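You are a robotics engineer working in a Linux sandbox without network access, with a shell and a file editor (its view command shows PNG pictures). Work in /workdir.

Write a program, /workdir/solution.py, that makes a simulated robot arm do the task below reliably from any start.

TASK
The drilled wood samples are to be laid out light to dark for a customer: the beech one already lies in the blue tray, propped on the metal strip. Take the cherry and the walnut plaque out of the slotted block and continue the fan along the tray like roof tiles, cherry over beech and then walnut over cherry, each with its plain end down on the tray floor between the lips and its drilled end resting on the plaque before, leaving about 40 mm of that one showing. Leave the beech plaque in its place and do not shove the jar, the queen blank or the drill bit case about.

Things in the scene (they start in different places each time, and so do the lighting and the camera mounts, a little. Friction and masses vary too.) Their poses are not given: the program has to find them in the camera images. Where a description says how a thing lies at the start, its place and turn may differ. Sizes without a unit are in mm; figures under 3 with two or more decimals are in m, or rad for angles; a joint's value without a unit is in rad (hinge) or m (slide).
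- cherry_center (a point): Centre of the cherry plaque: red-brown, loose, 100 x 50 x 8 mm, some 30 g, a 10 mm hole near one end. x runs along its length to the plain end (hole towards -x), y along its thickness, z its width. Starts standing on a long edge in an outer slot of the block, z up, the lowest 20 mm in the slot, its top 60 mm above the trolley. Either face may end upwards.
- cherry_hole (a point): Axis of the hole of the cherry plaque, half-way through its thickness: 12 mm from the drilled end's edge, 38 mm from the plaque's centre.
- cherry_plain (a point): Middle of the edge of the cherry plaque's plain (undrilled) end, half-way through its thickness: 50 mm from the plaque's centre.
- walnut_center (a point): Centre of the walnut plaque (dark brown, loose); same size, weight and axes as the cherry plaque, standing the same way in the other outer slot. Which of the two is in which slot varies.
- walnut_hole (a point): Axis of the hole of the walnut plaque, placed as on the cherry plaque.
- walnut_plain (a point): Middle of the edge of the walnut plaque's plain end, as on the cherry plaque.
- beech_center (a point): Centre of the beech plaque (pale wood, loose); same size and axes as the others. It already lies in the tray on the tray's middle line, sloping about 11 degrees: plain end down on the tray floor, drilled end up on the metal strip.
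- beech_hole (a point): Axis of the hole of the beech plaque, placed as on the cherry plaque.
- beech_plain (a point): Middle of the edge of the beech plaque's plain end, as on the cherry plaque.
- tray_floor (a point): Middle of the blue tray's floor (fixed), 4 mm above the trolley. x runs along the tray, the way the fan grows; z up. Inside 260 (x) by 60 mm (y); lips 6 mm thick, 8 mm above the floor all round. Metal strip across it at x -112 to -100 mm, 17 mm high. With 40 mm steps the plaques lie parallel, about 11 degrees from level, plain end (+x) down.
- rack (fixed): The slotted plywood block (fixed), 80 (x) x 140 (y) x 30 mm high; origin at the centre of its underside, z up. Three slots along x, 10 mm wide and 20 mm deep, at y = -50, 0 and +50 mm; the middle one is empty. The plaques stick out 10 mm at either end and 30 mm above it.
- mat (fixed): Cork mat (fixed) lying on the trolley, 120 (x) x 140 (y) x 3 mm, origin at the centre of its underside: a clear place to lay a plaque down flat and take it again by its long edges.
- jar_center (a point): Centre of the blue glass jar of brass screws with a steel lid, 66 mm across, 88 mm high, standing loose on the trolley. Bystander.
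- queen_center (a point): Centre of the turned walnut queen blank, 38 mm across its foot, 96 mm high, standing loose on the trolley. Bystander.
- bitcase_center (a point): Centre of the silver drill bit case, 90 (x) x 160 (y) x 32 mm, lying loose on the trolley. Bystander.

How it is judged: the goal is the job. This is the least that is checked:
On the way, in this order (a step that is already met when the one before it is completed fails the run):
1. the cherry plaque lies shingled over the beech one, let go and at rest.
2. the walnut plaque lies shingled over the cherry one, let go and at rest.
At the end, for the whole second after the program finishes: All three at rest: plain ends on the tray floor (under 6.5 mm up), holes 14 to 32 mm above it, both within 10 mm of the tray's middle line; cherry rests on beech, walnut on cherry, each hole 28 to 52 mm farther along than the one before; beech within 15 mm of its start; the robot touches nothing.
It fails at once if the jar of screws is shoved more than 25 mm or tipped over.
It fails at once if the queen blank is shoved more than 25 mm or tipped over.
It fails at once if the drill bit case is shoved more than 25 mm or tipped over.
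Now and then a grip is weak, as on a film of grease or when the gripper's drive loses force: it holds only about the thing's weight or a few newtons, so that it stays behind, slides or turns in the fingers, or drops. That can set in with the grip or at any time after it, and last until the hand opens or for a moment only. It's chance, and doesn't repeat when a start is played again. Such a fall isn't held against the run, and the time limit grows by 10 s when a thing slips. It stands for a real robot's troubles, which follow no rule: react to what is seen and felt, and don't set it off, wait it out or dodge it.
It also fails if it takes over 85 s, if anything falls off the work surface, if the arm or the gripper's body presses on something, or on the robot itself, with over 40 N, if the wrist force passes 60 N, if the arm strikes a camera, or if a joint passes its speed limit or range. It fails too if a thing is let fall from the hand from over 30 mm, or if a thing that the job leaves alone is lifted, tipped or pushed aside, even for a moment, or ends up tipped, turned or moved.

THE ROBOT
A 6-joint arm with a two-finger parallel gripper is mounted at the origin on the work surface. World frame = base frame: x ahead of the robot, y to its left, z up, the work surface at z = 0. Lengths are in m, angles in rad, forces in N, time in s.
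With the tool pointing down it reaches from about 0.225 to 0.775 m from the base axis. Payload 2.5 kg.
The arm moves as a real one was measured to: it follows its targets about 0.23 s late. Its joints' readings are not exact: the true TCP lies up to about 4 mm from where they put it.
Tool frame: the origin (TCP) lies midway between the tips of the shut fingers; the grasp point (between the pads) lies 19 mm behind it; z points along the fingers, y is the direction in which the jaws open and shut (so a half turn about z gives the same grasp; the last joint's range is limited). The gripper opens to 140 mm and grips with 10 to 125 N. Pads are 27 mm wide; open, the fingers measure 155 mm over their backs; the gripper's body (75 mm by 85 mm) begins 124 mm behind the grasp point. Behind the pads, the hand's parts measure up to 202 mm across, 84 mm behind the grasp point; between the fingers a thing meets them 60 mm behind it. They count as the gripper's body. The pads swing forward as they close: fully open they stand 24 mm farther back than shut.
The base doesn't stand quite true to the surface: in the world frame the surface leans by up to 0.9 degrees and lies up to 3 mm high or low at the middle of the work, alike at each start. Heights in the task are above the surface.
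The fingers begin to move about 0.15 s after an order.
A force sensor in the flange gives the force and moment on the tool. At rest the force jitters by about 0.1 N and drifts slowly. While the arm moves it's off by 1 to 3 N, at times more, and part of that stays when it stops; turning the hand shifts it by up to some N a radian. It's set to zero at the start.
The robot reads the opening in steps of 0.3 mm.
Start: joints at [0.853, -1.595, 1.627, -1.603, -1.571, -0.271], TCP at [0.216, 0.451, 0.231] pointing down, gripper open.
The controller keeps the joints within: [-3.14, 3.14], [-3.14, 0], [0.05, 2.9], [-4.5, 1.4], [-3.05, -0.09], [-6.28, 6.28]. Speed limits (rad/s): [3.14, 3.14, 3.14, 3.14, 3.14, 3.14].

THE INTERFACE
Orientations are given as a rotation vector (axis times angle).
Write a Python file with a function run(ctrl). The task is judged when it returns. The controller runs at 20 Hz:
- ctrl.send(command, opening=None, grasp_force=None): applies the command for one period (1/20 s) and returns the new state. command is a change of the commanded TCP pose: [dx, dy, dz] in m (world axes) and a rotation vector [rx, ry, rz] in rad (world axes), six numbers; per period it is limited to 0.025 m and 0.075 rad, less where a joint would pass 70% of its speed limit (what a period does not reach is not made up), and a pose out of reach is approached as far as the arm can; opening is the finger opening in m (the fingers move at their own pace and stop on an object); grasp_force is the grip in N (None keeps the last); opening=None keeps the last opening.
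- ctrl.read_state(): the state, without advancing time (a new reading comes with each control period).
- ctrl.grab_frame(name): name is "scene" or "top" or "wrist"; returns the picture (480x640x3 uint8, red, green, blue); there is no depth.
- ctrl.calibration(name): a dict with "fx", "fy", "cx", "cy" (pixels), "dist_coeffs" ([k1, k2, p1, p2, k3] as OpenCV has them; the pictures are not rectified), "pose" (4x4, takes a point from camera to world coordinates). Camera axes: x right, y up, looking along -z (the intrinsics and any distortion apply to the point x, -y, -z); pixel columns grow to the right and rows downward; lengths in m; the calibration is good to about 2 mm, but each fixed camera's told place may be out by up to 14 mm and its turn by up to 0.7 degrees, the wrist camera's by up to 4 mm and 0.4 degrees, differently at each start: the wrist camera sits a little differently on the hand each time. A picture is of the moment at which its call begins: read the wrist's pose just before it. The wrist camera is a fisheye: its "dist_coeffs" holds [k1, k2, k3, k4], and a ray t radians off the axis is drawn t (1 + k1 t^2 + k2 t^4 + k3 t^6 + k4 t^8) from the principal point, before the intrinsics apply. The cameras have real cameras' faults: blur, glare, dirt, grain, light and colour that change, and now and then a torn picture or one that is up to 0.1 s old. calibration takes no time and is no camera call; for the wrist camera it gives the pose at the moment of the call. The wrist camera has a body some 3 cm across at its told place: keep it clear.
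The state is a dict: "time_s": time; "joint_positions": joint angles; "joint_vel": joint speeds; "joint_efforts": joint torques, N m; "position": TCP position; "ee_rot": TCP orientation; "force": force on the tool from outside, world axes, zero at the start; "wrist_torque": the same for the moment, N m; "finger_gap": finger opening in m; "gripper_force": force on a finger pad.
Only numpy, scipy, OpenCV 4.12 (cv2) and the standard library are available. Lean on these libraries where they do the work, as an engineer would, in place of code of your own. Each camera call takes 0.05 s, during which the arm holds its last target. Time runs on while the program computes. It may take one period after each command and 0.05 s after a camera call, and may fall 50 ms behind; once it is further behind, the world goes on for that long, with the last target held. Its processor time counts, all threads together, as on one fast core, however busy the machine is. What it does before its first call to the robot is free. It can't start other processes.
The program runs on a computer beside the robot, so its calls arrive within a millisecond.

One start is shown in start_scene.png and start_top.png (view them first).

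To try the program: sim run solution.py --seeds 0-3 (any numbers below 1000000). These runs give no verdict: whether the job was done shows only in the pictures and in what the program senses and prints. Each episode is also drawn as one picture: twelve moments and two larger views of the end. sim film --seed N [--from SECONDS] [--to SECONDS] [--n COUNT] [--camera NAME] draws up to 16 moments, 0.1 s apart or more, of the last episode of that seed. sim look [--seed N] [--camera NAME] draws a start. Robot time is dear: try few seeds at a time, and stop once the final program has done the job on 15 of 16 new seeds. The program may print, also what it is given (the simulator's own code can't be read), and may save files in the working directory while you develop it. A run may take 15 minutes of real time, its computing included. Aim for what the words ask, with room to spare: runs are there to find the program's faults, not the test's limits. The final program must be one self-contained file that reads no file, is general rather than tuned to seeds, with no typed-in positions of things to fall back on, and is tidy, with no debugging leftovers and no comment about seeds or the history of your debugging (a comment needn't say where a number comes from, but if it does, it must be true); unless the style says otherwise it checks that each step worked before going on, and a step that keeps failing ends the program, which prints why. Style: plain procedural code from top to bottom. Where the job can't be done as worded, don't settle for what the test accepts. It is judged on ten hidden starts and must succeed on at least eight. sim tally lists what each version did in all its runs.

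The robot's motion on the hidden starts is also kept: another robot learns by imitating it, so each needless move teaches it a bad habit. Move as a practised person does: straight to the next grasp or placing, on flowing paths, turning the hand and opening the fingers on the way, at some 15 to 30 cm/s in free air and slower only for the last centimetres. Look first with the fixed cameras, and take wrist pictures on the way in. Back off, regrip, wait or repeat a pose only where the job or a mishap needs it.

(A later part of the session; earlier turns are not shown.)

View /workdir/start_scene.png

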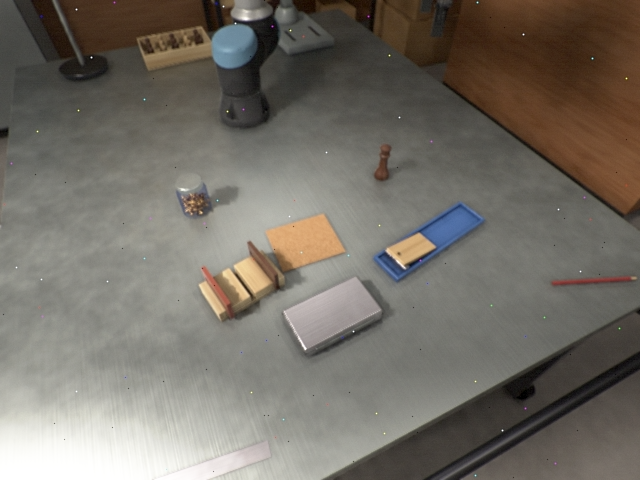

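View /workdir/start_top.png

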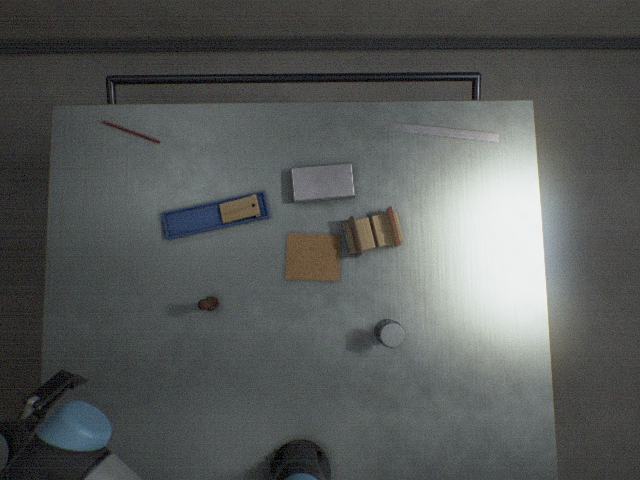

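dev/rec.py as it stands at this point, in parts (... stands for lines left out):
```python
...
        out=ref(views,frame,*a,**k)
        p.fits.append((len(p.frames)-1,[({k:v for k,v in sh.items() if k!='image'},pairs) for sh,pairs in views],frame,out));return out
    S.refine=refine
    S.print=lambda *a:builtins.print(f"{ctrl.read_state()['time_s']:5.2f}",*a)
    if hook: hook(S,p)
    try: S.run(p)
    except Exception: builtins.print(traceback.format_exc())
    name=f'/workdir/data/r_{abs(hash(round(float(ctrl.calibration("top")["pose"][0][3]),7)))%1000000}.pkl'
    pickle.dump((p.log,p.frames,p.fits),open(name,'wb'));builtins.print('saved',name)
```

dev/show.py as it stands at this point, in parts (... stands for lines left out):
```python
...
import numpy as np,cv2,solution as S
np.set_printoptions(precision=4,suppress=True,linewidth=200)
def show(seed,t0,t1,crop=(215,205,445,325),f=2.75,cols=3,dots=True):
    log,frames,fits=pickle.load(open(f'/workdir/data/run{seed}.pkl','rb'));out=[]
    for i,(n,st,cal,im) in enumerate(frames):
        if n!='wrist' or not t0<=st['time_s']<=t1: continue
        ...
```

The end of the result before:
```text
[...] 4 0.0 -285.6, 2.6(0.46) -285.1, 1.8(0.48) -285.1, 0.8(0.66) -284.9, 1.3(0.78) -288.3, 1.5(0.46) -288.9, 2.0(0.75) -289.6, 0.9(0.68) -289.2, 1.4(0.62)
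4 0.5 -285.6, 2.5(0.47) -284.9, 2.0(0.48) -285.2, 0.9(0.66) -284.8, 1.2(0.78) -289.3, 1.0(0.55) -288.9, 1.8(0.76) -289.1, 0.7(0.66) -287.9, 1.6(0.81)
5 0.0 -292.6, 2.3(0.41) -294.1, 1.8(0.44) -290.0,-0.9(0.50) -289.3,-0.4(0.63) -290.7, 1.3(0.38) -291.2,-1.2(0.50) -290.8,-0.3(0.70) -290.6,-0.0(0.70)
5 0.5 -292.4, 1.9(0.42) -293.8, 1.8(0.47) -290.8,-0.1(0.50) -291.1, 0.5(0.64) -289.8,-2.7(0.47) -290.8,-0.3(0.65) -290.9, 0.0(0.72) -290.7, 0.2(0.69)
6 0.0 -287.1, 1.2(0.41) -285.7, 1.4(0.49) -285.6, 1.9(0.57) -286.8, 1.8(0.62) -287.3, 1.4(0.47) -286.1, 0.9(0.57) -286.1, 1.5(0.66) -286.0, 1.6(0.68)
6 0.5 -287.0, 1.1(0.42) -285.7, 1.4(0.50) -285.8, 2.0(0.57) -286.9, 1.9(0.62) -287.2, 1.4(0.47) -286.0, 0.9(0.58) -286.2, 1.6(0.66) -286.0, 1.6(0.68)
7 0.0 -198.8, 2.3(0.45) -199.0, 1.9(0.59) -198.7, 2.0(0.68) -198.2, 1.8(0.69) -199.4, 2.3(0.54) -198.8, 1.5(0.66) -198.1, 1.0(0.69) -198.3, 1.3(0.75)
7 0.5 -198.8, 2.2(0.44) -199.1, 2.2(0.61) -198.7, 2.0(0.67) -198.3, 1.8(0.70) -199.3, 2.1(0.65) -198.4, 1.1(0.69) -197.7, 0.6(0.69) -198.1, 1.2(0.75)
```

```bash
cd /workdir; cat > solution.py <<'E'
"""Shingle the cherry and then the walnut plaque onto the beech one in the blue tray.

Each plaque is gripped by its two ends with the hand leaning about 45 degrees to one side. On the way to
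the tray the hand rolls over to the other side, which lays the plaque flat, so that one grip does the job.
The mat is used only when no single grip will do, or when the plaque has turned in the fingers.

Things are found in the fixed cameras' pictures and measured in wrist pictures taken on the way in, by
fitting their edges. Poses are 4x4 matrices. A plaque's frame here has x towards its plain end, y across
its width and z out of a face.
"""
import itertools

import cv2
import numpy as np
from numpy.linalg import inv, norm
from scipy import fft
from scipy.interpolate import interpn
from scipy.optimize import differential_evolution
from scipy.spatial.transform import Rotation

cv2.setNumThreads(1)

STEP = 0.042            # from one plaque's plain end to the next one's
SLOPE = np.radians(11)
FLOOR = 0.004           # the tray's floor above the trolley
GRIP_FORCE = 30.0
SPARE = 0.020           # the fingers open this much wider than what they take
FREE_SPEED = 0.28
TURN_SPEED = 1.1
TRAVEL_HEIGHT = 0.125   # with the TCP this high the hand clears everything on the trolley
BLEND = 0.45            # time over which the path's corners are rounded
TRIES = 6

# How far a fit is expected to move a thing along and about its own x, y and z.
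FROM_ABOVE = (0.01, 0.01, 1e-4, 1e-4, 1e-4, 0.05)
RACK_PLAY = (0.01, 0.01, 0.003, 0.003, 0.003, 0.02)
TRAY_PLAY = (0.01, 0.01, 0.003, 0.003, 0.003, 0.006)
IN_SLOT = (0.005, 0.0005, 0.0005, 0.003, 0.003, 0.003)
IN_HAND = (0.001, 0.004, 0.0015, 0.03, 0.01, 0.01)
AT_REST = (0.01, 0.01, 0.0012, 0.02, 0.02, 0.05)
ANYHOW = (0.01, 0.01, 0.01, 0.2, 0.2, 0.2)


# ------------------------------------------------------------------------------------------ geometry

def pose(place=(0, 0, 0), turn=(0, 0, 0)):
    frame = np.eye(4)
    frame[:3, :3] = cv2.Rodrigues(np.array(turn, float))[0]
    frame[:3, 3] = place
    return frame


def turn_of(frame):
    return Rotation.from_matrix(frame[:3, :3]).as_rotvec()


def transform(frame, points):
    return points @ frame[:3, :3].T + frame[:3, 3]


def box(x, y, z):
    """Centre and half sizes in m of a box given by its extents in mm."""
    ends = np.array([x, y, z]) / 1000
    return np.array([ends.mean(1), abs(ends[:, 1] - ends[:, 0]) / 2])


def grid(halves, step):
    axes = [np.linspace(-half, half, round(2 * half / step) + 1) for half in halves]
    return np.stack(np.meshgrid(*axes), -1).reshape(-1, len(halves))


def edge_samples(boxes, step):
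    """Rows of (a point, one 1 mm farther along, the two faces' normals) along the boxes' edges."""
    axes, rows = np.eye(3), []
    for (centre, half), a, s, t in itertools.product(boxes, range(3), (1, -1), (1, -1)):
        m, n = s * axes[(a + 1) % 3], t * axes[(a + 2) % 3]
        count = max(1, int(2 * half[a] / step))
        for along in (np.arange(count) + 0.5) / count * 2 - 1:
            point = centre + half * (m + n + along * axes[a])
            rows.append([point, point + 1e-3 * axes[a], m, n])
    return np.array(rows)


UP = np.array([0.0, 0.0, 1.0])
FLIP = pose(turn=(np.pi, 0, 0))
END_FOR_END = pose(turn=(0, 0, np.pi))
CORNERS = grid((1, 1, 1), 2)
PLAQUE = np.array([box((-50, 50), (-25, 25), (-4, 4))])
SHAPES = {
    "beech": PLAQUE, "cherry": PLAQUE, "walnut": PLAQUE,
    "rack": np.array([box((-40, 40), y, (0, 30)) for y in ((-70, -55), (-45, -5), (5, 45), (55, 70))]),
    "tray": np.array([box((-136, 136), (s * 30, s * 36), (0, 12)) for s in (1, -1)]
                     + [box((s * 130, s * 136), (-30, 30), (0, 12)) for s in (1, -1)]
                     + [box((-130, 130), (-30, 30), (0, 4))]),
    "mat": np.array([box((-60, 60), (-70, 70), (0, 3))]),
    "case": np.array([box((-45, 45), (-80, 80), (0, 32))]),
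}
ROUND = {"jar": (0.033, 0.088), "queen": (0.019, 0.096)}  # radius and height
SLOTS = [pose((0, y, 0.035), (np.pi / 2, 0, 0)) for y in (-0.05, 0.0, 0.05)]
# The tray's glossy lips show several edges side by side, so they get few samples and little say.
EDGES = {name: edge_samples(SHAPES[name], 0.003) for name in ("beech", "cherry", "walnut", "rack")}
EDGES["tray"] = edge_samples(SHAPES["tray"][:4], 0.016)


def shingle(foot, slope):
    """Pose in the tray of a plaque whose plain end stands on the floor at x = foot."""
    return pose((foot, 0, FLOOR), (0, slope, 0)) @ pose((-0.05, 0, 0.004))


def face_up(plaque):
    return plaque if plaque[2, 2] >= 0 else plaque @ FLIP


def foot_of(scene, name):
    """Middle of the lower edge of a plaque's plain end, in the tray's frame."""
    return transform(inv(scene["tray"]) @ face_up(scene[name]), np.array([0.05, 0, -0.004]))


def in_slot(scene, name):
    at = inv(scene["rack"]) @ scene[name]
    return abs(at[1, 2]) > 0.95 and abs(at[0, 3]) < 0.04 and abs(at[1, 3]) < 0.06 and abs(at[2, 3] - 0.035) < 0.01


def pad_setback(gap):
    """How far the finger tips stand behind the TCP: they swing on 100 mm links."""
    return 0.1 * (1 - np.sqrt(1 - (gap / 0.2 - 0.05) ** 2))


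def hand_parts(gap):
    """The hand as eight-cornered solids in the tool frame: two fingers, body, wrist and, last, the camera."""
    g, tip = gap * 500, -1000 * pad_setback(gap)
    elbow_y, elbow_z = 60 + g / 7, -150 - 0.46 * g
    # Each solid joins two cross sections, given as half width in x, the extent in y, and z, all in mm.
    finger = [[(13.5, g, g + 7.5, tip), (13.5, g, g + 7.5, tip - 66)],
              [(13.5, g, g + 32, tip - 70), (13.5, g, g + 32, tip - 84)],
              [(18, g + 1, g + 15, tip - 66), (18, 5, 21, -172)],
              [(13.5, g + 19, g + 32, tip - 72), (13.5, elbow_y - 16, elbow_y + 3, elbow_z)]]
    body = [[(14, -25, 25, -143), (30, -45, 45, -190)],
            [(38, -65, 65, -190), (45, -45, 45, -244)],
            [(45, -45, 45, -244), (55, -55, 55, -380)]]
    parts = [[(x, side * y, z) for w, y0, y1, z in sections for x in (-w, w) for y in (y0, y1)]
             for group, side in ((finger, 1), (finger, -1), (body, 1)) for sections in group]
    parts.append([(x, y, z) for z in (-205, -245) for x in (38, 101) for y in (-37, -1)])
    return np.array(parts) / 1000


def hand_points(gap):
    """Points all over the hand's surface, with the body's front taken at its full size."""
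    front = [(x, y, z) for z in (-0.143, -0.19) for x in (-0.0375, 0.0375) for y in (-0.0425, 0.0425)]
    points = []
    for part in [*hand_parts(gap), np.array(front)]:
        sides = [np.linspace(0, 1, 2 + int(norm(part[k] - part[0]) / 0.01)) for k in (4, 2, 1)]
        shares = np.array([s for s in itertools.product(*sides) if min(s) == 0 or max(s) == 1])
        points.append(interpn([(0, 1)] * 3, part.reshape(2, 2, 2, 3), shares))
    return np.concatenate(points)


HAND = {gap: hand_points(gap) for gap in (0.05, 0.05 + SPARE, 0.1, 0.1 + SPARE)}


# ------------------------------------------------------------------------------------------ motion

def tool_pose(state):
    return pose(state["position"], state["ee_rot"])


def to_numbers(tool, near_yaw):
    """A tool pose as place, lean (two numbers) and yaw, the yaw kept within the last joint's range."""
    lean = Rotation.align_vectors(tool[:3, 2], -UP)[0].as_rotvec()
    upright = pose(turn=-lean) @ tool
    yaw = near_yaw + (np.arctan2(upright[1, 0], upright[0, 0]) - near_yaw + np.pi) % (2 * np.pi) - np.pi
    wound = yaw - np.arctan2(tool[1, 3], tool[0, 3])
    if abs(wound) > 4.5:
        yaw -= 2 * np.pi * np.sign(wound)
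    return np.r_[tool[:3, 3], lean[:2], yaw]


def from_numbers(numbers):
    return pose(numbers[:3], (*numbers[3:5], 0)) @ pose(turn=(0, 0, numbers[5])) @ FLIP


def lifted(tool, height):
    return pose(height * UP) @ tool


def backed_off(tool, height):
    """The pose moved up by a height, and a little back along the fingers."""
    direction = 2 * UP - tool[:3, 2]
    return pose(height * direction / direction[2]) @ tool


def to_travel(tool):
    return max(TRAVEL_HEIGHT - tool[2, 3], 0)


def now(arm):
    return arm["ctrl"].read_state()["time_s"]


def path_end(arm):
    return from_numbers(arm["path"][-1])


def halt(arm, tool):
    """Drop the queued path and make the given pose the target."""
    yaw = np.interp(now(arm), arm["times"], np.array(arm["path"])[:, 5])
    arm["times"], arm["path"] = [now(arm)], [to_numbers(tool, yaw)]


def queue(arm, tool, speed):
    """Add a straight stretch to the path; a path that has only just run out goes on without a stop."""
    last, goal = arm["path"][-1], to_numbers(tool, arm["path"][-1][5])
    if arm["times"][-1] < now(arm) - 0.16:
        arm["times"].append(now(arm))
        arm["path"].append(last)
    duration = max(norm(goal[:3] - last[:3]) / speed, norm(goal[3:] - last[3:]) / TURN_SPEED, 0.01)
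    arm["times"].append(arm["times"][-1] + duration)
    arm["path"].append(goal)


def tick(arm, opening=None):
    """Send one period of the path, its corners rounded by a moving average."""
    moments = now(arm) + 0.05 - np.linspace(0, BLEND, 15)
    goal = from_numbers([np.average(np.interp(moments, arm["times"], values), weights=np.hanning(17)[1:-1])
                         for values in np.transpose(arm["path"])])
    command = np.r_[goal[:3, 3] - arm["sent"][:3, 3], turn_of(goal @ inv(arm["sent"]))]
    command /= max(1, norm(command[:3]) / 0.022, norm(command[3:]) / 0.068)
    place = arm["sent"][:3, 3] + command[:3]
    arm["sent"] = pose(turn=command[3:]) @ arm["sent"]
    arm["sent"][:3, 3] = place
    return arm["ctrl"].send(command, opening=opening, grasp_force=GRIP_FORCE)


def follow(arm, longer=0.0, opening=None, push=np.inf, least_gap=0.0):
    """Follow the path to its end and `longer` s more.

    Stops short and returns False if the upward force rises by `push` or the fingers shut past `least_gap`.
    """
    end, rest = max(arm["times"][-1], now(arm)) + longer, arm["ctrl"].read_state()["force"][2]
    while now(arm) < end - 0.025:
        state = tick(arm, opening)
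        if state["force"][2] > rest + push:
            halt(arm, lifted(tool_pose(state), 0.0005))
            return False
        if state["finger_gap"] < least_gap:
            halt(arm, lifted(arm["sent"], max(state["position"][2] - arm["sent"][2, 3], 0)))
            return False
    return True


# ------------------------------------------------------------------------------------------ fitting edges

def look(arm, camera="wrist", frames=1):
    """A picture with its calibration and the hand's pose. Several frames give their median."""
    state, shot = arm["ctrl"].read_state(), dict(arm["ctrl"].calibration(camera))
    images = [arm["ctrl"].grab_frame(camera) for _ in range(frames)]
    image = images[0] if frames == 1 else np.median(images, axis=0)
    shot.update(image=np.float32(image), tool=tool_pose(state), gap=state["finger_gap"])
    if camera == "wrist":
        shot["pose"] = shot["tool"] @ arm["mount"] @ inv(shot["tool"]) @ shot["pose"]
    return shot


def project(shot, points):
    """Pixels of world points, for the fisheye as for the fixed cameras (whose skew terms are tiny)."""
    p = (points - shot["pose"][:3, 3]) @ shot["pose"][:3, :3] * (1, -1, -1)
    k, r = shot["dist_coeffs"], np.hypot(p[..., 0], p[..., 1]) + 1e-12
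    if len(k) == 4:
        angle = np.arctan2(r, p[..., 2])
        scale = np.polyval([*k[::-1], 1], angle ** 2) * angle / r
    else:
        scale = np.polyval([k[4], k[1], k[0], 1], (r / p[..., 2]) ** 2) / p[..., 2]
    return p[..., :2] * scale[..., None] * (shot["fx"], shot["fy"]) + (shot["cx"], shot["cy"])


def sample(image, pixels):
    return cv2.remap(image, np.float32(pixels), None, cv2.INTER_LINEAR, borderMode=cv2.BORDER_REPLICATE)


def covered(shot, solids, margin):
    """Mask of the pixels that convex solids, given by their corners, cover, with a margin in pixels."""
    mask = np.zeros(shot["image"].shape[:2], np.uint8)
    for corners in project(shot, np.asarray(solids)):
        cv2.fillConvexPoly(mask, cv2.convexHull(np.int32(np.clip(corners, -2000, 2000).round())), 1)
    return cv2.dilate(mask, None, iterations=margin)


def hand_mask(shot):
    return covered(shot, transform(shot["tool"], hand_parts(shot["gap"])[:-1]), 1)


def edge_field(image, faint):
    """Edge direction as a doubled-angle vector, of length near 1 wherever the contrast is above `faint`."""
    log = cv2.log(cv2.GaussianBlur(image, (0, 0), 0.7) + 15)
    gx, gy = cv2.Sobel(log, -1, 1, 0, scale=1 / 8), cv2.Sobel(log, -1, 0, 1, scale=1 / 8)
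    xx, yy, xy = (cv2.transform(a, np.ones((1, 3), np.float32)) for a in (gx * gx, gy * gy, gx * gy))
    total = xx + yy + faint ** 2
    return cv2.merge([(xx - yy) / total, 2 * xy / total])


def doubled(normal):
    return np.stack([normal[..., 0] ** 2 - normal[..., 1] ** 2, 2 * normal[..., 0] * normal[..., 1]], -1)


def unit_normal(step):
    return step[..., ::-1] * (1, -1) / (norm(step, axis=-1, keepdims=True) + 1e-9)


def facing(shot, frame, rows):
    """Per edge sample, how far each of its two faces is turned towards the camera."""
    return np.einsum("nk,njk->nj", transform(inv(frame), shot["pose"][:3, 3]) - rows[:, 0], rows[:, 2:])


def visible_edges(shot, scene, names):
    """Point pairs on the named things' edges that nothing hides, in the frame of the first thing."""
    pairs = np.concatenate([transform(scene[n], EDGES[n][facing(shot, scene[n], EDGES[n]).max(1) > 0, :2])
                            for n in names])
    seen = sample(hand_mask(shot), project(shot, pairs[None, :, 0]))[0] == 0
    for name, boxes in SHAPES.items():
        start = transform(inv(scene[name]), pairs[:, 0]).T[:, None]
        ray = transform(inv(scene[name]), shot["pose"][:3, 3])[:, None, None] - start + 1e-12
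        centre, half = boxes[:, 0].T[..., None], boxes[:, 1].T[..., None] - 3e-4
        a, b = (centre - half - start) / ray, (centre + half - start) / ray
        seen &= (np.maximum(np.minimum(a, b).max(0), 0) >= np.minimum(np.maximum(a, b).min(0), 1)).all(0)
    return transform(inv(scene[names[0]]), pairs[seen])


def draw_edges(shot, frame, pairs):
    """Pixel, unit normal, and pixel shift per metre along the frame's axes, of each edge sample."""
    points = transform(frame, pairs)
    pixels = project(shot, np.concatenate([points, points[:, :1] + 1e-3 * frame[:3, :3].T], 1))
    steps = pixels[:, 1:] - pixels[:, :1]
    return pixels[:, 0], unit_normal(steps[:, 0]), steps[:, 1:] / 1e-3


def search(shot, frame, pairs, shifts, turns=((0, 0, 0),)):
    """The best of the given turns and shifts of a frame, and how well its edges meet the picture's."""
    pixels = project(shot, transform(frame, pairs[:, 0]))
    corner = np.clip(pixels.min(0) - 30, 0, (600, 440)).astype(int)
    end = np.maximum(pixels.max(0) + 30, corner + 8).astype(int)
    field = edge_field(shot["image"][corner[1]:end[1], corner[0]:end[0]], 0.08)
    trials = []
    for turn in turns:
        turned = frame @ pose(turn=turn)
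        pixels, normal, moves = draw_edges(shot, turned, pairs)
        moved = np.float32(shifts) @ np.float32(moves.transpose(1, 0, 2).reshape(3, -1))
        found = sample(field, moved.reshape(len(shifts), -1, 2) + np.float32(pixels - corner))
        scores = found.reshape(len(shifts), -1) @ np.float32(doubled(normal)).ravel() / len(pairs)
        trials.append((turned @ pose(shifts[scores.argmax()]), scores.max()))
    return max(trials, key=lambda trial: trial[1])


def edge_offsets(shot, frame, pairs, reach):
    """Per sample: pixels to the nearest edge, a weight, and how it shifts with the frame and with glare."""
    pixels, normal, moves = draw_edges(shot, frame, pairs)
    steps = np.arange(-reach - 1.5, reach + 1.6, 0.5)
    across = pixels[:, None] + steps[:, None] * normal[:, None]
    profile = sum(sample(shot["image"], across + j * unit_normal(normal)[:, None]) for j in (-1, 0, 1)) / 3
    rise = profile[:, 2:] - profile[:, :-2]
    slope = norm(rise, axis=2)
    left, mid, right = slope[:, :-2], slope[:, 1:-1], slope[:, 2:]
    peaks = mid * (mid >= left) * (mid > right)
    best = np.arange(len(pairs)), (peaks * np.exp(-(steps[2:-2] / reach) ** 2)).argmax(1)
    bend = np.minimum(left + right - 2 * mid, -1e-6)[best]
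    offset = steps[2:-2][best[1]] + np.clip(0.25 * (left - right)[best] / bend, -0.5, 0.5)
    contrast = peaks[best] / (profile.mean((1, 2)) + 15)
    bleed = -np.tanh(2 * rise[:, 1:-1][best].mean(1) / (mid[best] + 1e-6)) * (profile.mean(2).max(1) / 255) ** 2
    along = np.einsum("nkj,nj->nk", moves, normal)
    return np.c_[offset, contrast ** 2 / (contrast ** 2 + 0.12 ** 2), along, np.cross(pairs[:, 0], along), bleed]


def refine(views, frame, play, bleed=0.5):
    """Robust fit of a frame to the edges in (shot, pairs) views, and the share of edges that agree.

    A seventh unknown, of about `bleed` pixels, is how far bright patches bleed into dark ones.
    """
    prior, moved = np.diag(1 / np.r_[play, bleed]), np.zeros(7)
    for reach in (2.5, 2.0, 1.5, 1.5):
        rows = np.concatenate([edge_offsets(shot, frame, pairs, reach) for shot, pairs in views])
        offset, weight, jacobian = rows[:, 0] - moved[6] * rows[:, 8], rows[:, 1], rows[:, 2:]
        change = np.zeros(7)
        for scale in (reach, reach / 2, 0.6, 0.5):
            w = np.sqrt(weight) / (1 + ((offset - jacobian @ change) / scale) ** 2)
            change = np.linalg.lstsq(np.r_[jacobian * w[:, None], prior], np.r_[offset * w, -prior @ moved],
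                                     rcond=None)[0]
        moved += change
        frame = frame @ pose(change[:3], change[3:6])
    return frame, np.mean(weight * (abs(offset - jacobian @ change) < 0.7))


def locate(shot, scene, names, play, reach=None):
    """Fit the named things as one body, first searching within `reach` along x and y.

    Returns the pose of the first of them, or None if they are not seen well enough.
    """
    frame, pairs = scene[names[0]], visible_edges(shot, scene, names)
    if len(pairs) < 20:
        return None
    if reach:
        turns = grid((0, 0, 0.05 if play[5] > 0.02 else 0), 0.025)
        frame, _ = search(shot, frame, pairs[::1 + len(pairs) // 200], grid((*reach, 0), 0.002), turns)
    frame, agreement = refine([(shot, pairs)], frame, play)
    return frame if agreement > 0.33 else None


def move_things(scene, names, frame):
    """Move the named things as one body, so that the first takes the given pose."""
    change = frame @ inv(scene[names[0]])
    scene.update({name: change @ scene[name] for name in names})


def median_pose(frames):
    """Median of the last three poses, which outvotes a stale or torn picture."""
    changes = [inv(frames[-1]) @ frame for frame in frames[-3:]]
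    return frames[-1] @ pose(np.median([c[:3, 3] for c in changes], 0), np.median([turn_of(c) for c in changes], 0))


def update_scene(scene, names, seen):
    """Take over new sightings of a body. The survey's error is much the same for the things near it."""
    shift = pose(median_pose(seen)[:3, 3] - scene[names[0]][:3, 3])
    for name in ("jar", "queen", "mat", "case"):
        if names[0] == min(("rack", "tray"), key=lambda n: norm(scene[n][:3, 3] - scene[name][:3, 3])):
            scene[name] = shift @ scene[name]
    move_things(scene, names, median_pose(seen))


def calibrate_mount(shot):
    """How the wrist camera really sits on the hand, from the outlines of the two rounded pads."""
    pads = hand_parts(shot["gap"])[[0, 4]]
    rows = edge_samples(np.stack([pads.mean(1), np.ptp(pads, axis=1) / 2 - 0.00065], 1), 0.0015)
    on_outline = facing(shot, shot["tool"], rows).prod(1) < 0
    pairs = rows[on_outline & (rows[:, 0, 2] > -pad_setback(shot["gap"]) - 0.036), :2]
    seen, _ = search(shot, shot["tool"], pairs, grid((0.006, 0.006, 0.005), 0.001))
    seen, agreement = refine([(shot, pairs)], seen, [0.004] * 3 + [0.002] * 3, bleed=0.1)
    return inv(seen) @ shot["tool"] if agreement > 0.4 else np.eye(4)


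def upper_half(plaque):
    """World points in the part of a slotted plaque that stands clear of the block."""
    points = transform(plaque, grid((0.04, 0.024, 0.002), 0.004))
    return points[None, points[:, 2] > plaque[2, 3] + 0.012]


def redness(shot, plaque):
    """Of two slotted plaques, the cherry one scores higher."""
    red, green, _ = np.log(sample(shot["image"], project(shot, upper_half(plaque)))[0] + 10).T
    return np.median(red - green) + 0.3 * np.median(red)


def hole_evidence(shot, plaque):
    """Positive if the hole is at the plaque's -x end, negative if it is at the other."""
    face = 0.003 * np.sign(transform(inv(plaque), shot["pose"][:3, 3])[2])
    angles = np.linspace(0, 2 * np.pi, 16, endpoint=False)
    rings = np.concatenate([r * np.c_[np.cos(angles), np.sin(angles), 0 * angles] for r in (0.008, 0.003, 0.001)])
    stands_out = []
    for x in (-0.038, 0.038):
        points = (grid((0.002, 0.002, 0), 0.001) + (x, 0, face))[:, None] + rings
        colour = np.log(sample(shot["image"], project(shot, transform(plaque, points))) + 15)
        unlike = norm(colour - np.median(colour[:, :16], 1, keepdims=True), axis=2)
        stands_out.append(np.max(unlike[:, 16:].mean(1) - 1.5 * np.median(unlike[:, :16], 1)))
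    return stands_out[0] - stands_out[1]


# ------------------------------------------------------------------------------------------ survey from above

CELL = 0.003
MAP_X, MAP_Y = np.meshgrid(0.21 + CELL * np.arange(216), CELL * np.arange(-160, 160))
YAWS = np.radians(np.arange(-90, 90, 6))


def map_pixels(shot, height):
    return project(shot, np.dstack([MAP_X, MAP_Y, np.full_like(MAP_X, height)]))


def rectangle(frame, half_x, half_y):
    """A rectangle about the frame's origin, drawn on the map of the work area."""
    x, y = MAP_X - frame[0, 3], MAP_Y - frame[1, 3]
    along, across = frame[0, 0] * x + frame[1, 0] * y, frame[0, 1] * x + frame[1, 1] * y
    return np.float32(np.clip(0.5 + np.minimum(half_x - abs(along), half_y - abs(across)) / CELL, 0, 1))


def disc(frame, radius):
    return np.float32(np.clip(0.5 + (radius - np.hypot(MAP_X - frame[0, 3], MAP_Y - frame[1, 3])) / CELL, 0, 1))


def against_surround(mask):
    ring = cv2.dilate(mask, np.ones((9, 9))) - mask
    return mask / mask.sum() - ring / ring.sum()


def outline_of(mask):
    mask = cv2.GaussianBlur(mask, (0, 0), 0.7)
    slope = np.dstack([cv2.Sobel(mask, -1, 1, 0), cv2.Sobel(mask, -1, 0, 1)])
    weights = doubled(slope) / np.sum(slope ** 2)
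    return {"cos": weights[..., 0], "sin": weights[..., 1]}


def pattern(name, yaw):
    """What a thing looks like from above, as the spectra of weights for the layers of table_map."""
    at = pose((MAP_X[0, MAP_X.shape[1] // 2], 0, 0), (0, 0, yaw))
    if name == "tray":
        whole = rectangle(at, 0.136, 0.036)
        layers = {"warm": (2 * rectangle(at @ pose((-0.062, 0, 0)), 0.049, 0.025) - whole) / whole.sum()}
    elif name == "mat":
        patch = against_surround(rectangle(at, 0.06, 0.07))
        layers = {"warm": patch, "busy": -0.7 * patch}
    elif name == "rack":
        blocks = sum(rectangle(at @ pose(centre), *half[:2]) for centre, half in SHAPES["rack"])
        layers = {"warm": against_surround(rectangle(at, 0.04, 0.07)), **outline_of(blocks)}
    elif name == "case":
        layers = outline_of(rectangle(at, 0.045, 0.08))
    elif name == "queen":
        patch = against_surround(disc(at, 0.017))
        layers = {"warm": patch, "light": -0.5 * patch}
    else:
        layers = outline_of(disc(at, {"jar": 0.0275, "jar foot": 0.033}[name]))
    return {key: fft.rfft2(fft.ifftshift(layer)).conj() for key, layer in layers.items()}


# In the order in which they are looked for: the height at which a thing shows best, and its turns.
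SURVEY = {"tray": (0.010, np.r_[YAWS, YAWS + np.pi]), "mat": (0.003, YAWS), "rack": (0.032, YAWS),
          "case": (0.032, YAWS), "queen": (0.055, [0.0]), "jar": (0.088, [0.0])}
PATTERNS = {name: [pattern(name, yaw) for yaw in yaws] for name, (_, yaws) in SURVEY.items()}


def table_map(shot, height):
    """The picture laid out flat at the given height, as layers measured against the bare trolley."""
    flat = sample(shot["image"], map_pixels(shot, height))
    bare = cv2.medianBlur(np.uint8(cv2.resize(flat, None, fx=0.25, fy=0.25, interpolation=cv2.INTER_AREA)), 25)
    tint = np.log((flat + 10) / (np.float32(cv2.resize(bare, flat.shape[1::-1])) + 10))
    cos, sin = cv2.split(edge_field(flat, 0.05))
    return {"warm": np.tanh((tint[..., 0] - tint[..., 2]) / 0.4), "light": tint.mean(2),
            "cos": cos, "sin": sin, "busy": np.hypot(cos, sin)}


def match(layers, patterns):
    """A map of scores for each of the patterns."""
    spectra = {key: fft.rfft2(layers[key]) for key in patterns[0]}
    return (fft.irfft2(sum(spectra[key] * weights[key] for key in weights)) for weights in patterns)


def jar_hint(top, side):
    """Signs of the jar besides its lid: its foot from above, and its jumble of screws from the side."""
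    foot, = match(table_map(top, 0.005), [pattern("jar foot", 0.0)])
    layers = table_map(side, 0.02)
    cos, sin, busy = (cv2.GaussianBlur(layers[key], (0, 0), 2.0) for key in ("cos", "sin", "busy"))
    jumble = cv2.GaussianBlur(busy - np.hypot(cos, sin), (0, 0), 4.0)
    return 0.7 * foot + 1.5 * cv2.dilate(jumble, cv2.getStructuringElement(cv2.MORPH_ELLIPSE, (21, 21)))


def survey(top, side):
    """Find everything on the trolley in the fixed cameras' pictures.

    They see the slotted plaques edge on, so which ends are drilled is left to the wrist camera.
    """
    scene, free = {}, np.zeros(MAP_X.shape, np.float32)
    free[12:-12, 12:-12] = 1
    for name, (height, yaws) in SURVEY.items():
        hint = jar_hint(top, side) if name == "jar" else 0
        peaks = [cv2.minMaxLoc((score + hint) * free) for score in match(table_map(top, height), PATTERNS[name])]
        best = np.argmax([peak[1] for peak in peaks])
        _, score, _, (column, row) = peaks[best]
        if score < 0.15:
            raise RuntimeError(f"the {name} is not to be seen from above")
        scene[name] = pose((MAP_X[row, column], MAP_Y[row, column], 0), (0, 0, yaws[best]))
        half = abs(SHAPES[name]).sum(1).max(0)[:2] if name in SHAPES else [ROUND[name][0]] * 2
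        free *= 1 - rectangle(scene[name], half[0] + 0.018, half[1] + 0.018)
    scene["beech"] = scene["tray"] @ shingle(-0.0145, SLOPE)
    scene["cherry"], scene["walnut"] = scene["rack"] @ SLOTS[0], scene["rack"] @ SLOTS[2]
    for names in (["tray", "beech"], ["rack", "cherry", "walnut"]):
        frame = locate(top, scene, names, FROM_ABOVE, (0.006, 0.006))
        if frame is None:
            raise RuntimeError(f"the {names[0]} and its plaques do not look as they should from above")
        move_things(scene, names, frame)
    if redness(top, scene["cherry"]) < redness(top, scene["walnut"]):
        scene["cherry"], scene["walnut"] = scene["walnut"], scene["cherry"]
    return scene


def look_around(arm):
    """Survey the trolley, calibrate the wrist camera and tie the survey to where that sees the tray."""
    scene = survey(look(arm, "top", 3), look(arm, "scene"))
    arm["mount"] = calibrate_mount(look(arm, frames=3))
    tray = locate(look(arm), scene, ["tray", "beech"], TRAY_PLAY, (0.034, 0.034))
    shift = pose() if tray is None else pose(tray[:3, 3] - scene["tray"][:3, 3])
    return {name: shift @ frame for name, frame in scene.items()}


# ------------------------------------------------------------------------------------------ a lost plaque

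def wood_map(shot, scene, name, margin):
    """Per pixel, how much it looks like the named plaque: warm, and redder or darker than the pale woods."""
    log = cv2.log(cv2.GaussianBlur(shot["image"], (0, 0), 1.0) + 10)
    cells = sample(log, map_pixels(shot, 0.0)[::2, ::2]).reshape(-1, 3)
    cast = np.median(cells - cells.mean(1, keepdims=True), 0)
    warmth = (cells - cast) @ (1, 0, -1)
    pale = np.percentile(cells[warmth >= np.percentile(warmth, 96)].mean(1), 65)
    red, green, blue = cv2.split(log - cast)
    darker = pale - (red + green + blue) / 3
    wood = np.clip((red - blue - 0.08) / 0.12, 0, 1)
    wood *= np.clip((red - green - 0.75 * (green - blue) + 0.3 * darker) / 0.2, 0, 1)
    other = "walnut" if name == "cherry" else "cherry"
    like_other = (red - green > 0.33) == (other == "cherry")
    wood *= 1 - covered(shot, [transform(scene[other], CORNERS * PLAQUE[0, 1])], margin) * like_other
    for thing, (radius, height) in ROUND.items():
        wood *= 1 - covered(shot, [transform(scene[thing], (CORNERS + UP) * (radius, radius, height / 2))], margin)
    return wood * (1 - hand_mask(shot))


def plaque_scores(numbers, views, scene, name):
    """How well plaques at the given places and Euler angles (one per column) fit the views."""
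    centres, turns = numbers[:3].T, Rotation.from_euler("ZYX", numbers[3:].T).as_matrix()
    rim = edge_samples(PLAQUE, 0.012)[:, :2]
    rim = rim[(rim[:, :, 2] > 0.0039).all(1)] * (1, 1, 0)
    inside, around = grid((0.04, 0.016, 0), 0.016), rim[:, 0] * (1.16, 1.32, 0)
    model = np.concatenate([rim[:, 0], rim[:, 1], inside, around])
    total = 0
    for shot, layers in views:
        side = np.sign(np.sum(turns[:, :, 2] * (shot["pose"][:3, 3] - centres), 1, keepdims=True))
        pixels = project(shot, (centres + 0.004 * side * turns[:, :, 2])[:, None] + model @ turns.transpose(0, 2, 1))
        on_rim, ahead, on_face, beside = np.split(pixels, np.cumsum([len(rim), len(rim), len(inside)]), 1)
        total += np.sum(sample(layers[0], on_rim) * doubled(unit_normal(ahead - on_rim)), 2).mean(1)
        total += sample(layers[1], on_face).mean(1) - 0.5 * sample(layers[1], beside).mean(1)
    sunk = scene["mat"][2, 3] - centres[:, 2] + abs(turns[:, 2]) @ PLAQUE[0, 1]
    taken = sum(norm(centres - scene[n][:3, 3], axis=1) < 0.012 for n in ("beech", "cherry", "walnut") if n != name)
    return total / len(views) - 40 * np.maximum(sunk - 0.002, 0) - taken


def fit_anyhow(shots, scene, name, spot):
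    """Pose of a plaque lying any which way near a spot, or None if there is none."""
    views = [(shot, (edge_field(shot["image"], 0.06) * (1 - hand_mask(shot))[..., None],
                     wood_map(shot, scene, name, 1))) for shot in shots]
    trials = []
    for seed, tilt in enumerate((0.02, 0.02, 0.6, 0.6, 1.4)):
        bounds = [*np.add.outer(spot, (-0.06, 0.06)), (0.002, 0.06), (-1.8, 1.8), (-tilt, tilt), (-tilt, tilt)]
        trials.append(differential_evolution(
            lambda numbers: -plaque_scores(numbers, views, scene, name), bounds, strategy="randtobest1bin",
            popsize=30, maxiter=70, tol=0.002, seed=seed, polish=False, vectorized=True, updating="deferred"))
    best = min(trials, key=lambda trial: trial.fun + 0.05 * norm(trial.x[4:]))
    if -best.fun < 0.6:
        return None
    frame = face_up(pose(best.x[:3], Rotation.from_euler("ZYX", best.x[3:]).as_rotvec()))
    views = [(shot, visible_edges(shot, {**scene, name: frame}, [name])) for shot in shots]
    views = [view for view in views if len(view[1]) >= 20]
    if not views:
        return None
    frame, agreement = refine(views, frame, ANYHOW)
    if frame[2, 2] > np.cos(0.09):
        frame = pose(frame[:3, 3], (0, 0, np.arctan2(frame[1, 0], frame[0, 0])))
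        frame, agreement = refine(views, frame, (0.01, 0.01, 0.01, 1e-3, 1e-3, 0.05))
    if agreement < 0.3:
        return None
    return frame if hole_evidence(shots[-1], frame) >= 0 else frame @ END_FOR_END


def fit_in_slots(shot, scene, name):
    """Pose of a plaque that has stayed in the block or dropped back into a slot, or None."""
    wood, other = wood_map(shot, scene, name, 1), "walnut" if name == "cherry" else "cherry"
    trials = [(0.55, None)]
    for frame in (scene["rack"] @ slot for slot in SLOTS):
        pairs = visible_edges(shot, {**scene, name: frame}, [name])
        if len(pairs) > 40 and norm(frame[:3, 3] - scene[other][:3, 3]) > 0.03:
            frame, _ = search(shot, frame, pairs, grid((0.02, 0.002, 0), 0.001))
            frame, agreement = refine([(shot, pairs)], frame, IN_SLOT)
            trials.append((agreement + 0.3 * sample(wood, project(shot, upper_half(frame))).mean() - 0.1, frame))
    frame = max(trials, key=lambda trial: trial[0])[1]
    if frame is not None and hole_evidence(shot, frame) < 0:
        frame = frame @ END_FOR_END
    return frame


def find_again(arm, scene, name):
    """Look for a plaque that has got away, first from where the hand is and then from right above it."""
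    last_known = scene[name][:3, 3].copy()
    queue(arm, lifted(path_end(arm), to_travel(path_end(arm))), 0.18)
    follow(arm, 0.7, opening=0.1 + SPARE)
    first = look(arm, frames=3)
    frame = fit_in_slots(first, scene, name) if norm(last_known - scene["rack"][:3, 3]) < 0.18 else None
    if frame is None:
        sightings = [(first, 1), (look(arm, "scene"), 6), (look(arm, "top"), 6)]
        likely = sum(sample(wood_map(shot, scene, name, margin), map_pixels(shot, 0.01)) for shot, margin in sightings)
        distance = np.hypot(MAP_X - last_known[0], MAP_Y - last_known[1])
        likely = (cv2.GaussianBlur(likely, (0, 0), 7) + 0.1) / (1 + (distance / 0.25) ** 2)
    for _ in range(3):
        if frame is None:
            spot = np.array([MAP_X.flat[likely.argmax()], MAP_Y.flat[likely.argmax()]])
            likely *= 1 - disc(pose((*spot, 0)), 0.07)
            queue(arm, from_numbers([*spot, TRAVEL_HEIGHT, 0, 0, arm["path"][-1][5]]), FREE_SPEED)
            follow(arm, 0.8)
            frame = fit_anyhow([first, look(arm, frames=3)], scene, name, spot)
    if frame is None:
        raise RuntimeError(f"the {name} plaque is nowhere to be seen")
    scene[name] = frame


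# ------------------------------------------------------------------------------------------ choosing a grip

def make_grip(width, lean, yaw, inset):
    """Tool pose in the plaque's frame, the pads' lowest corner `inset` above the plaque's underside.

    A grip by the ends holds it at its middle; one by the long edges, towards the drilled end, which
    lies clear above the tray's lips.
    """
    by_ends = width > 0.075
    tool = pose(turn=(-lean, 0, 0) if by_ends else (0, lean, 0)) @ pose(turn=(0, 0, yaw)) @ FLIP
    pad = transform(tool, grid((0.0135, 0, 0.015), 0.001) - (0, 0, 0.015 + pad_setback(width)))
    rise = inset - 0.004 - pad[:, 2].min()
    touch = pad[pad[:, 2] + rise < 0.004].mean(0)
    return pose((-touch[0] - (0 if by_ends else 0.018), -touch[1], rise)) @ tool


# Width, cost and grip. Cheapest is by the ends, ending up leaning towards the robot with the camera on top.
GRIPS = [(0.1, 2 * max(-lean, 0) + 0.8 * max(lean * np.sign(yaw), 0) + 20 * inset, make_grip(0.1, lean, yaw, inset))
         for lean in np.radians(np.arange(-30, 61, 5)) for yaw in (-np.pi / 2, np.pi / 2) for inset in (0, 0.0025)]
GRIPS += [(0.05, 0.6, make_grip(0.05, lean, yaw, 0.0025)) for lean in (-0.4, -0.2, 0, 0.2) for yaw in (0, np.pi)]


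def release_pose(scene, under):
    """A little steeper than it will lie, so that the plain end touches first and the one below is spared."""
    return scene["tray"] @ shingle(foot_of(scene, under)[0] + STEP, SLOPE + np.radians(1.5))


def mat_poses(scene):
    return [scene["mat"] @ pose((0, 0, 0.007), (0, 0, yaw)) for yaw in np.arange(8) * np.pi / 4]


def within_reach(tool):
    """Whether the elbow stays bent and the hand well short of lying level."""
    wrist = tool[:3, 3] - 0.344 * tool[:3, 2]
    if norm(wrist[:2]) < 0.22 or tool[2, 2] > -0.45:
        return False
    heading = np.arctan2(wrist[1], wrist[0]) - np.arcsin(0.1333 / norm(wrist[:2]))
    side = np.array([-np.sin(heading), np.cos(heading), 0])
    ahead = np.cross(tool[:3, 2], side)
    return 0.25 < norm(wrist - 0.1333 * side - 0.0997 * ahead / norm(ahead) - 0.1625 * UP) < 0.785


def box_distance(points, frame, boxes):
    out = abs(transform(inv(frame), points)[:, None] - boxes[:, 0]) - boxes[:, 1]
    return (norm(np.maximum(out, 0), axis=2) + np.minimum(out.max(2), 0)).min(initial=1.0)


def crowding(scene, name, tool, gaps):
    """Cost of a hand pose: infinite where it hits something, high where it comes close."""
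    points = np.concatenate([transform(tool, HAND[gap]) for gap in gaps])
    low = points[points[:, 2] < 0.075]
    work = [box_distance(low, scene[n], SHAPES[n]) for n in SHAPES if n not in (name, "case")]
    work.append(points[:, 2].min() - scene["mat"][2, 3])
    bystanders = [box_distance(low, scene["case"], SHAPES["case"]) + 0.004]
    for thing, (radius, height) in ROUND.items():
        offset = points - scene[thing][:3, 3]
        gaps_to = np.maximum([norm(offset[:, :2], axis=1) - radius, offset[:, 2] - height], 0)
        bystanders.append(norm(gaps_to, axis=0).min())
    work, bystanders = min(work), min(bystanders)
    if work < -0.001 or bystanders < 0.008:
        return np.inf
    return 400 * max(0.002 - work, 0) + 50 * max(0.025 - bystanders, 0) + 400 * max(0.015 - bystanders, 0)


def placing_cost(scene, name, width, tool):
    return crowding(scene, name, lifted(tool, 0.004), [width]) if within_reach(tool) else np.inf


def plan_grip(arm, scene, name, targets):
    """The handiest (width, plaque pose, grip) to take the plaque and lay it at one of the targets, or None."""
    here, options = arm["path"][-1], []
    for (width, cost, grip), plaque in itertools.product(GRIPS, (scene[name], scene[name] @ FLIP)):
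        if within_reach(plaque @ grip):
            take = to_numbers(plaque @ grip, here[5])
            for target in targets:
                put = to_numbers(target @ grip, take[5])
                turning = norm(take[3:] - here[3:]) + norm(put[3:] - take[3:])
                leaning = norm(take[3:5]) ** 2 + norm(put[3:5]) ** 2
                options.append((cost + 0.15 * turning + leaning, width, plaque, grip, target))
    least, best = np.inf, None
    for cost, width, plaque, grip, target in sorted(options, key=lambda option: option[0]):
        if cost < least:
            cost += placing_cost(scene, name, width, target @ grip)
        if cost < least:
            cost += crowding(scene, name, plaque @ grip, [width, width + SPARE])
        if cost < least:
            cost += crowding(scene, name, backed_off(plaque @ grip, 0.03), [width + SPARE])
        if cost < least:
            least, best = cost, (width, plaque, grip)
    return best


# ------------------------------------------------------------------------------------------ the steps
# Each step returns None if it worked, and otherwise what went wrong.

WRONG_SLOT = "it stands in the other slot"
WRONG_END = "its hole is at the other end"
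TURNED = "it no longer sits right in the fingers"
DROPPED = "it slipped out of the fingers"


def approach(arm, scene, name, width, grip):
    """Bring the open hand down over the plaque, measuring and checking it on the way."""
    slotted = [n for n in ("cherry", "walnut") if in_slot(scene, n)]
    names, play = (["rack", *slotted], RACK_PLAY) if name in slotted else ([name], AT_REST)
    queue(arm, backed_off(path_end(arm), to_travel(path_end(arm))), 0.18)
    queue(arm, backed_off(scene[name] @ grip, max(to_travel(scene[name] @ grip), 0.08)), FREE_SPEED)
    follow(arm, opening=width + SPARE)
    seen, hole = [], 0.0
    for height, speed in ((0.07, 0.17), (0.045, 0.10), (0.028, 0.07), (0.014, 0.05)):
        queue(arm, backed_off(scene[name] @ grip, height), speed)
        if not follow(arm, push=10):
            return "the hand met something on its way down"
        shot = look(arm)
        reach = (0.024, 0.016, 0.008, 0.008)[len(seen)] if name in slotted else 0.008
        frame = locate(shot, scene, names, play, (reach, reach))
        if frame is not None:
            seen.append(frame)
            update_scene(scene, names, seen)
            hole += hole_evidence(shot, scene[name])
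    if len(seen) < 2:
        return "the wrist camera does not make it out"
    if len(names) == 3 and redness(shot, scene["cherry"]) < redness(shot, scene["walnut"]):
        scene["cherry"], scene["walnut"] = scene["walnut"], scene["cherry"]
        return WRONG_SLOT
    if hole < -0.15:
        scene[name] = scene[name] @ END_FOR_END
        return WRONG_END
    frame = locate(shot, scene, [name], IN_SLOT) if name in slotted else None
    if frame is not None:
        scene[name] = scene[name] @ pose(((inv(scene[name]) @ frame)[0, 3], 0, 0))
    return None


def take(arm, scene, name, width, grip):
    """The last centimetre, the grip and the lift. The pads swing forward as they shut: the hand yields."""
    queue(arm, scene[name] @ grip, 0.035)
    if not follow(arm, 0.3, opening=width + 0.012, push=6):
        halt(arm, lifted(path_end(arm), 0.003))
    rest = arm["ctrl"].read_state()["force"][2]
    for opening in [*np.linspace(width + 0.009, width - 0.006, 6), *[width - 0.016] * 3]:
        state = tick(arm, opening)
        if state["force"][2] > rest + 6:
            halt(arm, lifted(tool_pose(state), 0.0005))
    if not width - 0.007 < state["finger_gap"] < width + 0.004:
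        follow(arm, 0.3, opening=width + SPARE)
        return "the fingers did not close on it"
    queue(arm, lifted(path_end(arm), 0.03), 0.10)
    queue(arm, lifted(path_end(arm), to_travel(path_end(arm))), 0.2)
    return None


def check_hold(shot, scene, name, grip):
    """The plaque's pose in the hand, looked for farther afield in case it has slid or turned, or None."""
    scene[name] = shot["tool"] @ inv(grip)
    pairs = visible_edges(shot, scene, [name])
    _, stayed = search(shot, scene[name], pairs, grid((0, 0.002, 0), 0.001))
    frame, moved = search(shot, scene[name], pairs, grid((0, 0.024, 0), 0.001), grid((0.9, 0, 0), 0.1))
    if moved > stayed + 0.25:
        scene[name] = frame
    frame = locate(shot, scene, [name], IN_HAND)
    return None if frame is None else inv(shot["tool"]) @ frame


def over_tray(scene, tool, height):
    """A pose above the release pose, moved aside if need be so that the held plaque doesn't hide the fan."""
    across, to_camera = scene["tray"][:3, 1], tool[:3, :3] @ (0.083, -0.019, -0.223)
    view = np.arctan2(to_camera @ across, to_camera[2])
    slant = view - np.copysign(0.42, view) if abs(view) < 0.42 else 0.0
    return pose(height * UP + np.tan(slant) * max(height - 0.018, 0) * across) @ tool


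def touch_down(arm, goal):
    """Lower the hand slowly until it feels the support. Returns how far above the goal that was."""
    queue(arm, lifted(goal, -0.004), 0.013)
    follow(arm, 0.5, push=3)
    return path_end(arm)[2, 3] - goal[2, 3]


def let_go(arm, width):
    """Open the fingers, start back up, and take a picture of what was laid down."""
    follow(arm, 0.15, opening=width + 0.014)
    queue(arm, backed_off(path_end(arm), 0.015), 0.07)
    queue(arm, backed_off(path_end(arm), to_travel(path_end(arm))), 0.18)
    follow(arm)
    return look(arm)


def lower_into_tray(arm, scene, name, under, width, grip):
    """Carry the plaque over, rolling it flat, and bring it down to just above its place."""
    names, seen, holds, unseen = list(dict.fromkeys(["tray", "beech", under])), [], [], 0
    goal = release_pose(scene, under) @ grip
    queue(arm, over_tray(scene, goal, to_travel(goal)), FREE_SPEED)
    carried = follow(arm, least_gap=width - 0.008)
    for height, speed in ((0.06, 0.17), (0.036, 0.09), (0.018, 0.06), (0.006, 0.04)):
        if carried:
            queue(arm, over_tray(scene, goal, height), speed)
            carried = follow(arm, push=10, least_gap=width - 0.008)
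        if not carried:
            state = arm["ctrl"].read_state()
            scene[name] = tool_pose(state) @ inv(grip)
            return (DROPPED if state["finger_gap"] < width - 0.008 else TURNED), goal
        shot = look(arm)
        hold = check_hold(shot, scene, name, grip)
        unseen = unseen + 1 if hold is None else 0
        if hold is not None:
            holds.append(hold)
        frame = locate(shot, scene, names, TRAY_PLAY, (0.006, 0.006) if seen else (0.01, 0.01))
        if frame is not None:
            seen.append(frame)
            update_scene(scene, names, seen)
        held = median_pose(holds) if holds else inv(grip)
        goal = release_pose(scene, under) @ inv(held)
        slid = norm((grip @ held)[:3, 3]) > 0.005 and placing_cost(scene, name, width, goal) == np.inf
        if unseen == 3 or slid or (len(holds) > 1 and norm(turn_of(grip @ held)) > 0.15):
            return TURNED, goal
    return None, goal


def lies_right(scene, name, under):
    at, foot = inv(scene["tray"]) @ face_up(scene[name]), foot_of(scene, name)
    return (0.034 < foot[0] - foot_of(scene, under)[0] < 0.050 and foot[2] < FLOOR + 0.004
            and abs(foot[1]) < 0.006 and abs(at[1, 3] - 0.038 * at[1, 0]) < 0.0075
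            and norm(turn_of(at)[:2] - (0, SLOPE)) < 0.075 and at[0, 0] > 0)


def lay_in_tray(arm, scene, name, under, width, grip):
    """Set the plaque down on the one before and see that it lies right. An early touch gets a second go."""
    for _ in range(2):
        trouble, goal = lower_into_tray(arm, scene, name, under, width, grip)
        if trouble:
            return trouble
        if touch_down(arm, goal) < 0.0055:
            break
    shot = let_go(arm, width)
    scene[name] = scene["tray"] @ shingle(foot_of(scene, under)[0] + STEP, SLOPE)
    # The hand is moving, so only the plaque's place relative to the others is taken from this picture.
    view, names = dict(scene), list(dict.fromkeys(["tray", "beech", under]))
    frame = locate(shot, view, names, (0.001, *TRAY_PLAY[1:]), (0, 0.006))
    if frame is not None:
        move_things(view, names + [name], frame)
    frame = locate(shot, view, [name], AT_REST, (0.01, 0.01))
    if frame is None:
        return "it is not seen where it was laid"
    scene[name] = scene["tray"] @ inv(view["tray"]) @ frame
    if hole_evidence(shot, frame) < -0.25 or not lies_right(scene, name, under):
        return "it does not seem to lie right"
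    return None


def lay_on_mat(arm, scene, name, width, grip):
    """Put the plaque down on the mat, to be taken again from there."""
    queue(arm, lifted(path_end(arm), to_travel(path_end(arm))), 0.18)
    here = arm["path"][-1]
    costs = [placing_cost(scene, name, width, target @ grip)
             + 0.15 * norm(to_numbers(target @ grip, here[5])[3:] - here[3:]) for target in mat_poses(scene)]
    if min(costs) == np.inf:
        raise RuntimeError(f"there is no room to put the {name} plaque on the mat")
    target = mat_poses(scene)[np.argmin(costs)]
    queue(arm, lifted(target @ grip, to_travel(target @ grip)), FREE_SPEED)
    queue(arm, lifted(target @ grip, 0.06), 0.17)
    queue(arm, lifted(target @ grip, 0.035), 0.06)
    if not follow(arm, least_gap=width - 0.008):
        scene[name] = tool_pose(arm["ctrl"].read_state()) @ inv(grip)
        return DROPPED
    touch_down(arm, target @ grip)
    let_go(arm, width)
    scene[name] = target
    return "it is on the mat, to be taken again"


def shingle_plaque(arm, scene, name, under):
    """Get one plaque from wherever it is onto the one before."""
    for _ in range(TRIES):
        direct = plan_grip(arm, scene, name, [release_pose(scene, under)])
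        plan = direct or plan_grip(arm, scene, name, mat_poses(scene))
        if plan is None:
            raise RuntimeError(f"there is no room for the fingers at the {name} plaque")
        width, scene[name], grip = plan
        trouble = approach(arm, scene, name, width, grip) or take(arm, scene, name, width, grip)
        if not trouble:
            trouble = lay_in_tray(arm, scene, name, under, width, grip) if direct else TURNED
        if trouble == TURNED:
            trouble = lay_on_mat(arm, scene, name, width, grip)
        if not trouble:
            return
        print(f"{name}: {trouble}")
        if trouble not in (WRONG_SLOT, WRONG_END):
            find_again(arm, scene, name)
            if lies_right(scene, name, under):
                return
    raise RuntimeError(f"the {name} plaque is not in place after {TRIES} tries")


def run(ctrl):
    start = tool_pose(ctrl.read_state())
    arm = {"ctrl": ctrl, "mount": np.eye(4), "sent": start, "times": [0.0], "path": [to_numbers(start, 0.0)]}
    try:
        scene = look_around(arm)
        for name, under in (("cherry", "beech"), ("walnut", "cherry")):
            shingle_plaque(arm, scene, name, under)
            step = foot_of(scene, name)[0] - foot_of(scene, under)[0]
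            print(f"{name} laid, {1000 * step:.0f} mm along from the {under}")
    except RuntimeError as reason:
        print(f"Stopped: {reason}.")
    follow(arm, 0.6)
E
cat > dev/rec.py <<'E'
import sys,pickle,time,numpy as np,importlib.util,builtins,traceback,copy
np.set_printoptions(precision=1,suppress=True,linewidth=200)
spec=importlib.util.spec_from_file_location('sol','/workdir/solution.py');S=importlib.util.module_from_spec(spec);spec.loader.exec_module(S)
class Proxy:
    def __init__(s,c): s.c=c;s.log=[];s.frames=[];s.fits=[];s.calls=[];s.tamper=None
    def read_state(s): return s.c.read_state()
    def calibration(s,n): return s.c.calibration(n)
    def grab_frame(s,n):
        st,cal=s.c.read_state(),s.c.calibration(n);im=s.c.grab_frame(n);s.frames.append((n,st,cal,im));return im
    def send(s,cmd,opening=None,grasp_force=None):
        if s.tamper: opening,grasp_force=s.tamper(opening,grasp_force)
        st=s.c.send(cmd,opening=opening,grasp_force=grasp_force);s.log.append((np.array(cmd),opening,st));return st
def P(T): return None if T is None else np.r_[T[:3,3]*1000,np.degrees(S.Rotation.from_matrix(T[:3,:3]).as_euler('xyz'))]
def run(ctrl,hook=None):
    p=Proxy(ctrl);say=lambda *a:builtins.print(f"{ctrl.read_state()['time_s']:5.2f}",*a);S.print=say
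    def wrap(n,f):
        o=getattr(S,n)
        def g(*a,**k): r=o(*a,**k);f(r,*a);return r
        setattr(S,n,g)
    wrap('refine',lambda r,views,frame,*a:p.fits.append((len(p.frames)-1,[({k:v for k,v in sh.items() if k!='image'},pairs) for sh,pairs in views],frame,r)))
    acc=[];holes=[];holds=[]
    wrap('locate',lambda r,shot,scene,names,*a:acc.append('-' if r is None else str(r[:3,3]*1000)) if names[0] in('rack','tray') or shot['gap']>.105 and len(a)>1 else None)
    wrap('hole_evidence',lambda r,*a:holes.append(round(float(r),2)))
    wrap('check_hold',lambda r,shot,scene,name,grip:holds.append('-' if r is None else str(P(grip@r)[1:4])))
    def flush(tag):
        say(tag,*acc,*(['hole',*holes] if holes else []),*(['hold',*holds] if holds else []));acc.clear();holes.clear();holds.clear()
    wrap('look_around',lambda r,arm:flush(f"survey mount {arm['mount'][:3,3]*1000}"))
    wrap('plan_grip',lambda r,arm,scene,name,t:say('plan',name,r and (r[0],round(np.degrees(np.arctan2(-r[2][1,2],-r[2][2,2]))),r[2][:3,0],round(S.crowding(scene,name,r[1]@r[2],[r[0],r[0]+S.SPARE]),2),round(S.placing_cost(scene,name,r[0],t[0]@r[2]),2))))
    wrap('approach',lambda r,*a:flush('approach'));wrap('lower_into_tray',lambda r,*a:flush('lower'))
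    wrap('touch_down',lambda r,*a:say('touch',round(r*1000,1)))
    wrap('lay_in_tray',lambda r,arm,scene,name,*a:(acc.clear(),flush(f"laid foot {S.foot_of(scene,name)*1000} {P(S.inv(scene['tray'])@scene[name])[3:]}")))
    wrap('fit_anyhow',lambda r,shots,scene,name,spot:(say('anyhow',spot*1000,P(r)),p.calls.append(('anyhow',shots,dict(scene),name,spot))))
    wrap('fit_in_slots',lambda r,shot,scene,name:(say('slots',P(r)),p.calls.append(('slots',shot,dict(scene),name))))
    if hook: hook(S,p,say)
    try: S.run(p)
    except Exception: builtins.print(traceback.format_exc())
    name=f'/workdir/data/r_{abs(hash(round(float(ctrl.calibration("top")["pose"][0][3]),7)))%1000000}.pkl'
    pickle.dump((p.log,p.frames,p.fits,p.calls),open(name,'wb'));builtins.print('saved',name)
E
sed -i "s/'rb'));out=\[\]/'rb'))[:3];out=[]/; s/S.carry/S.transform/" dev/show.py
python3 dev/margins.py | head -3; dev/go.sh 7-10
```

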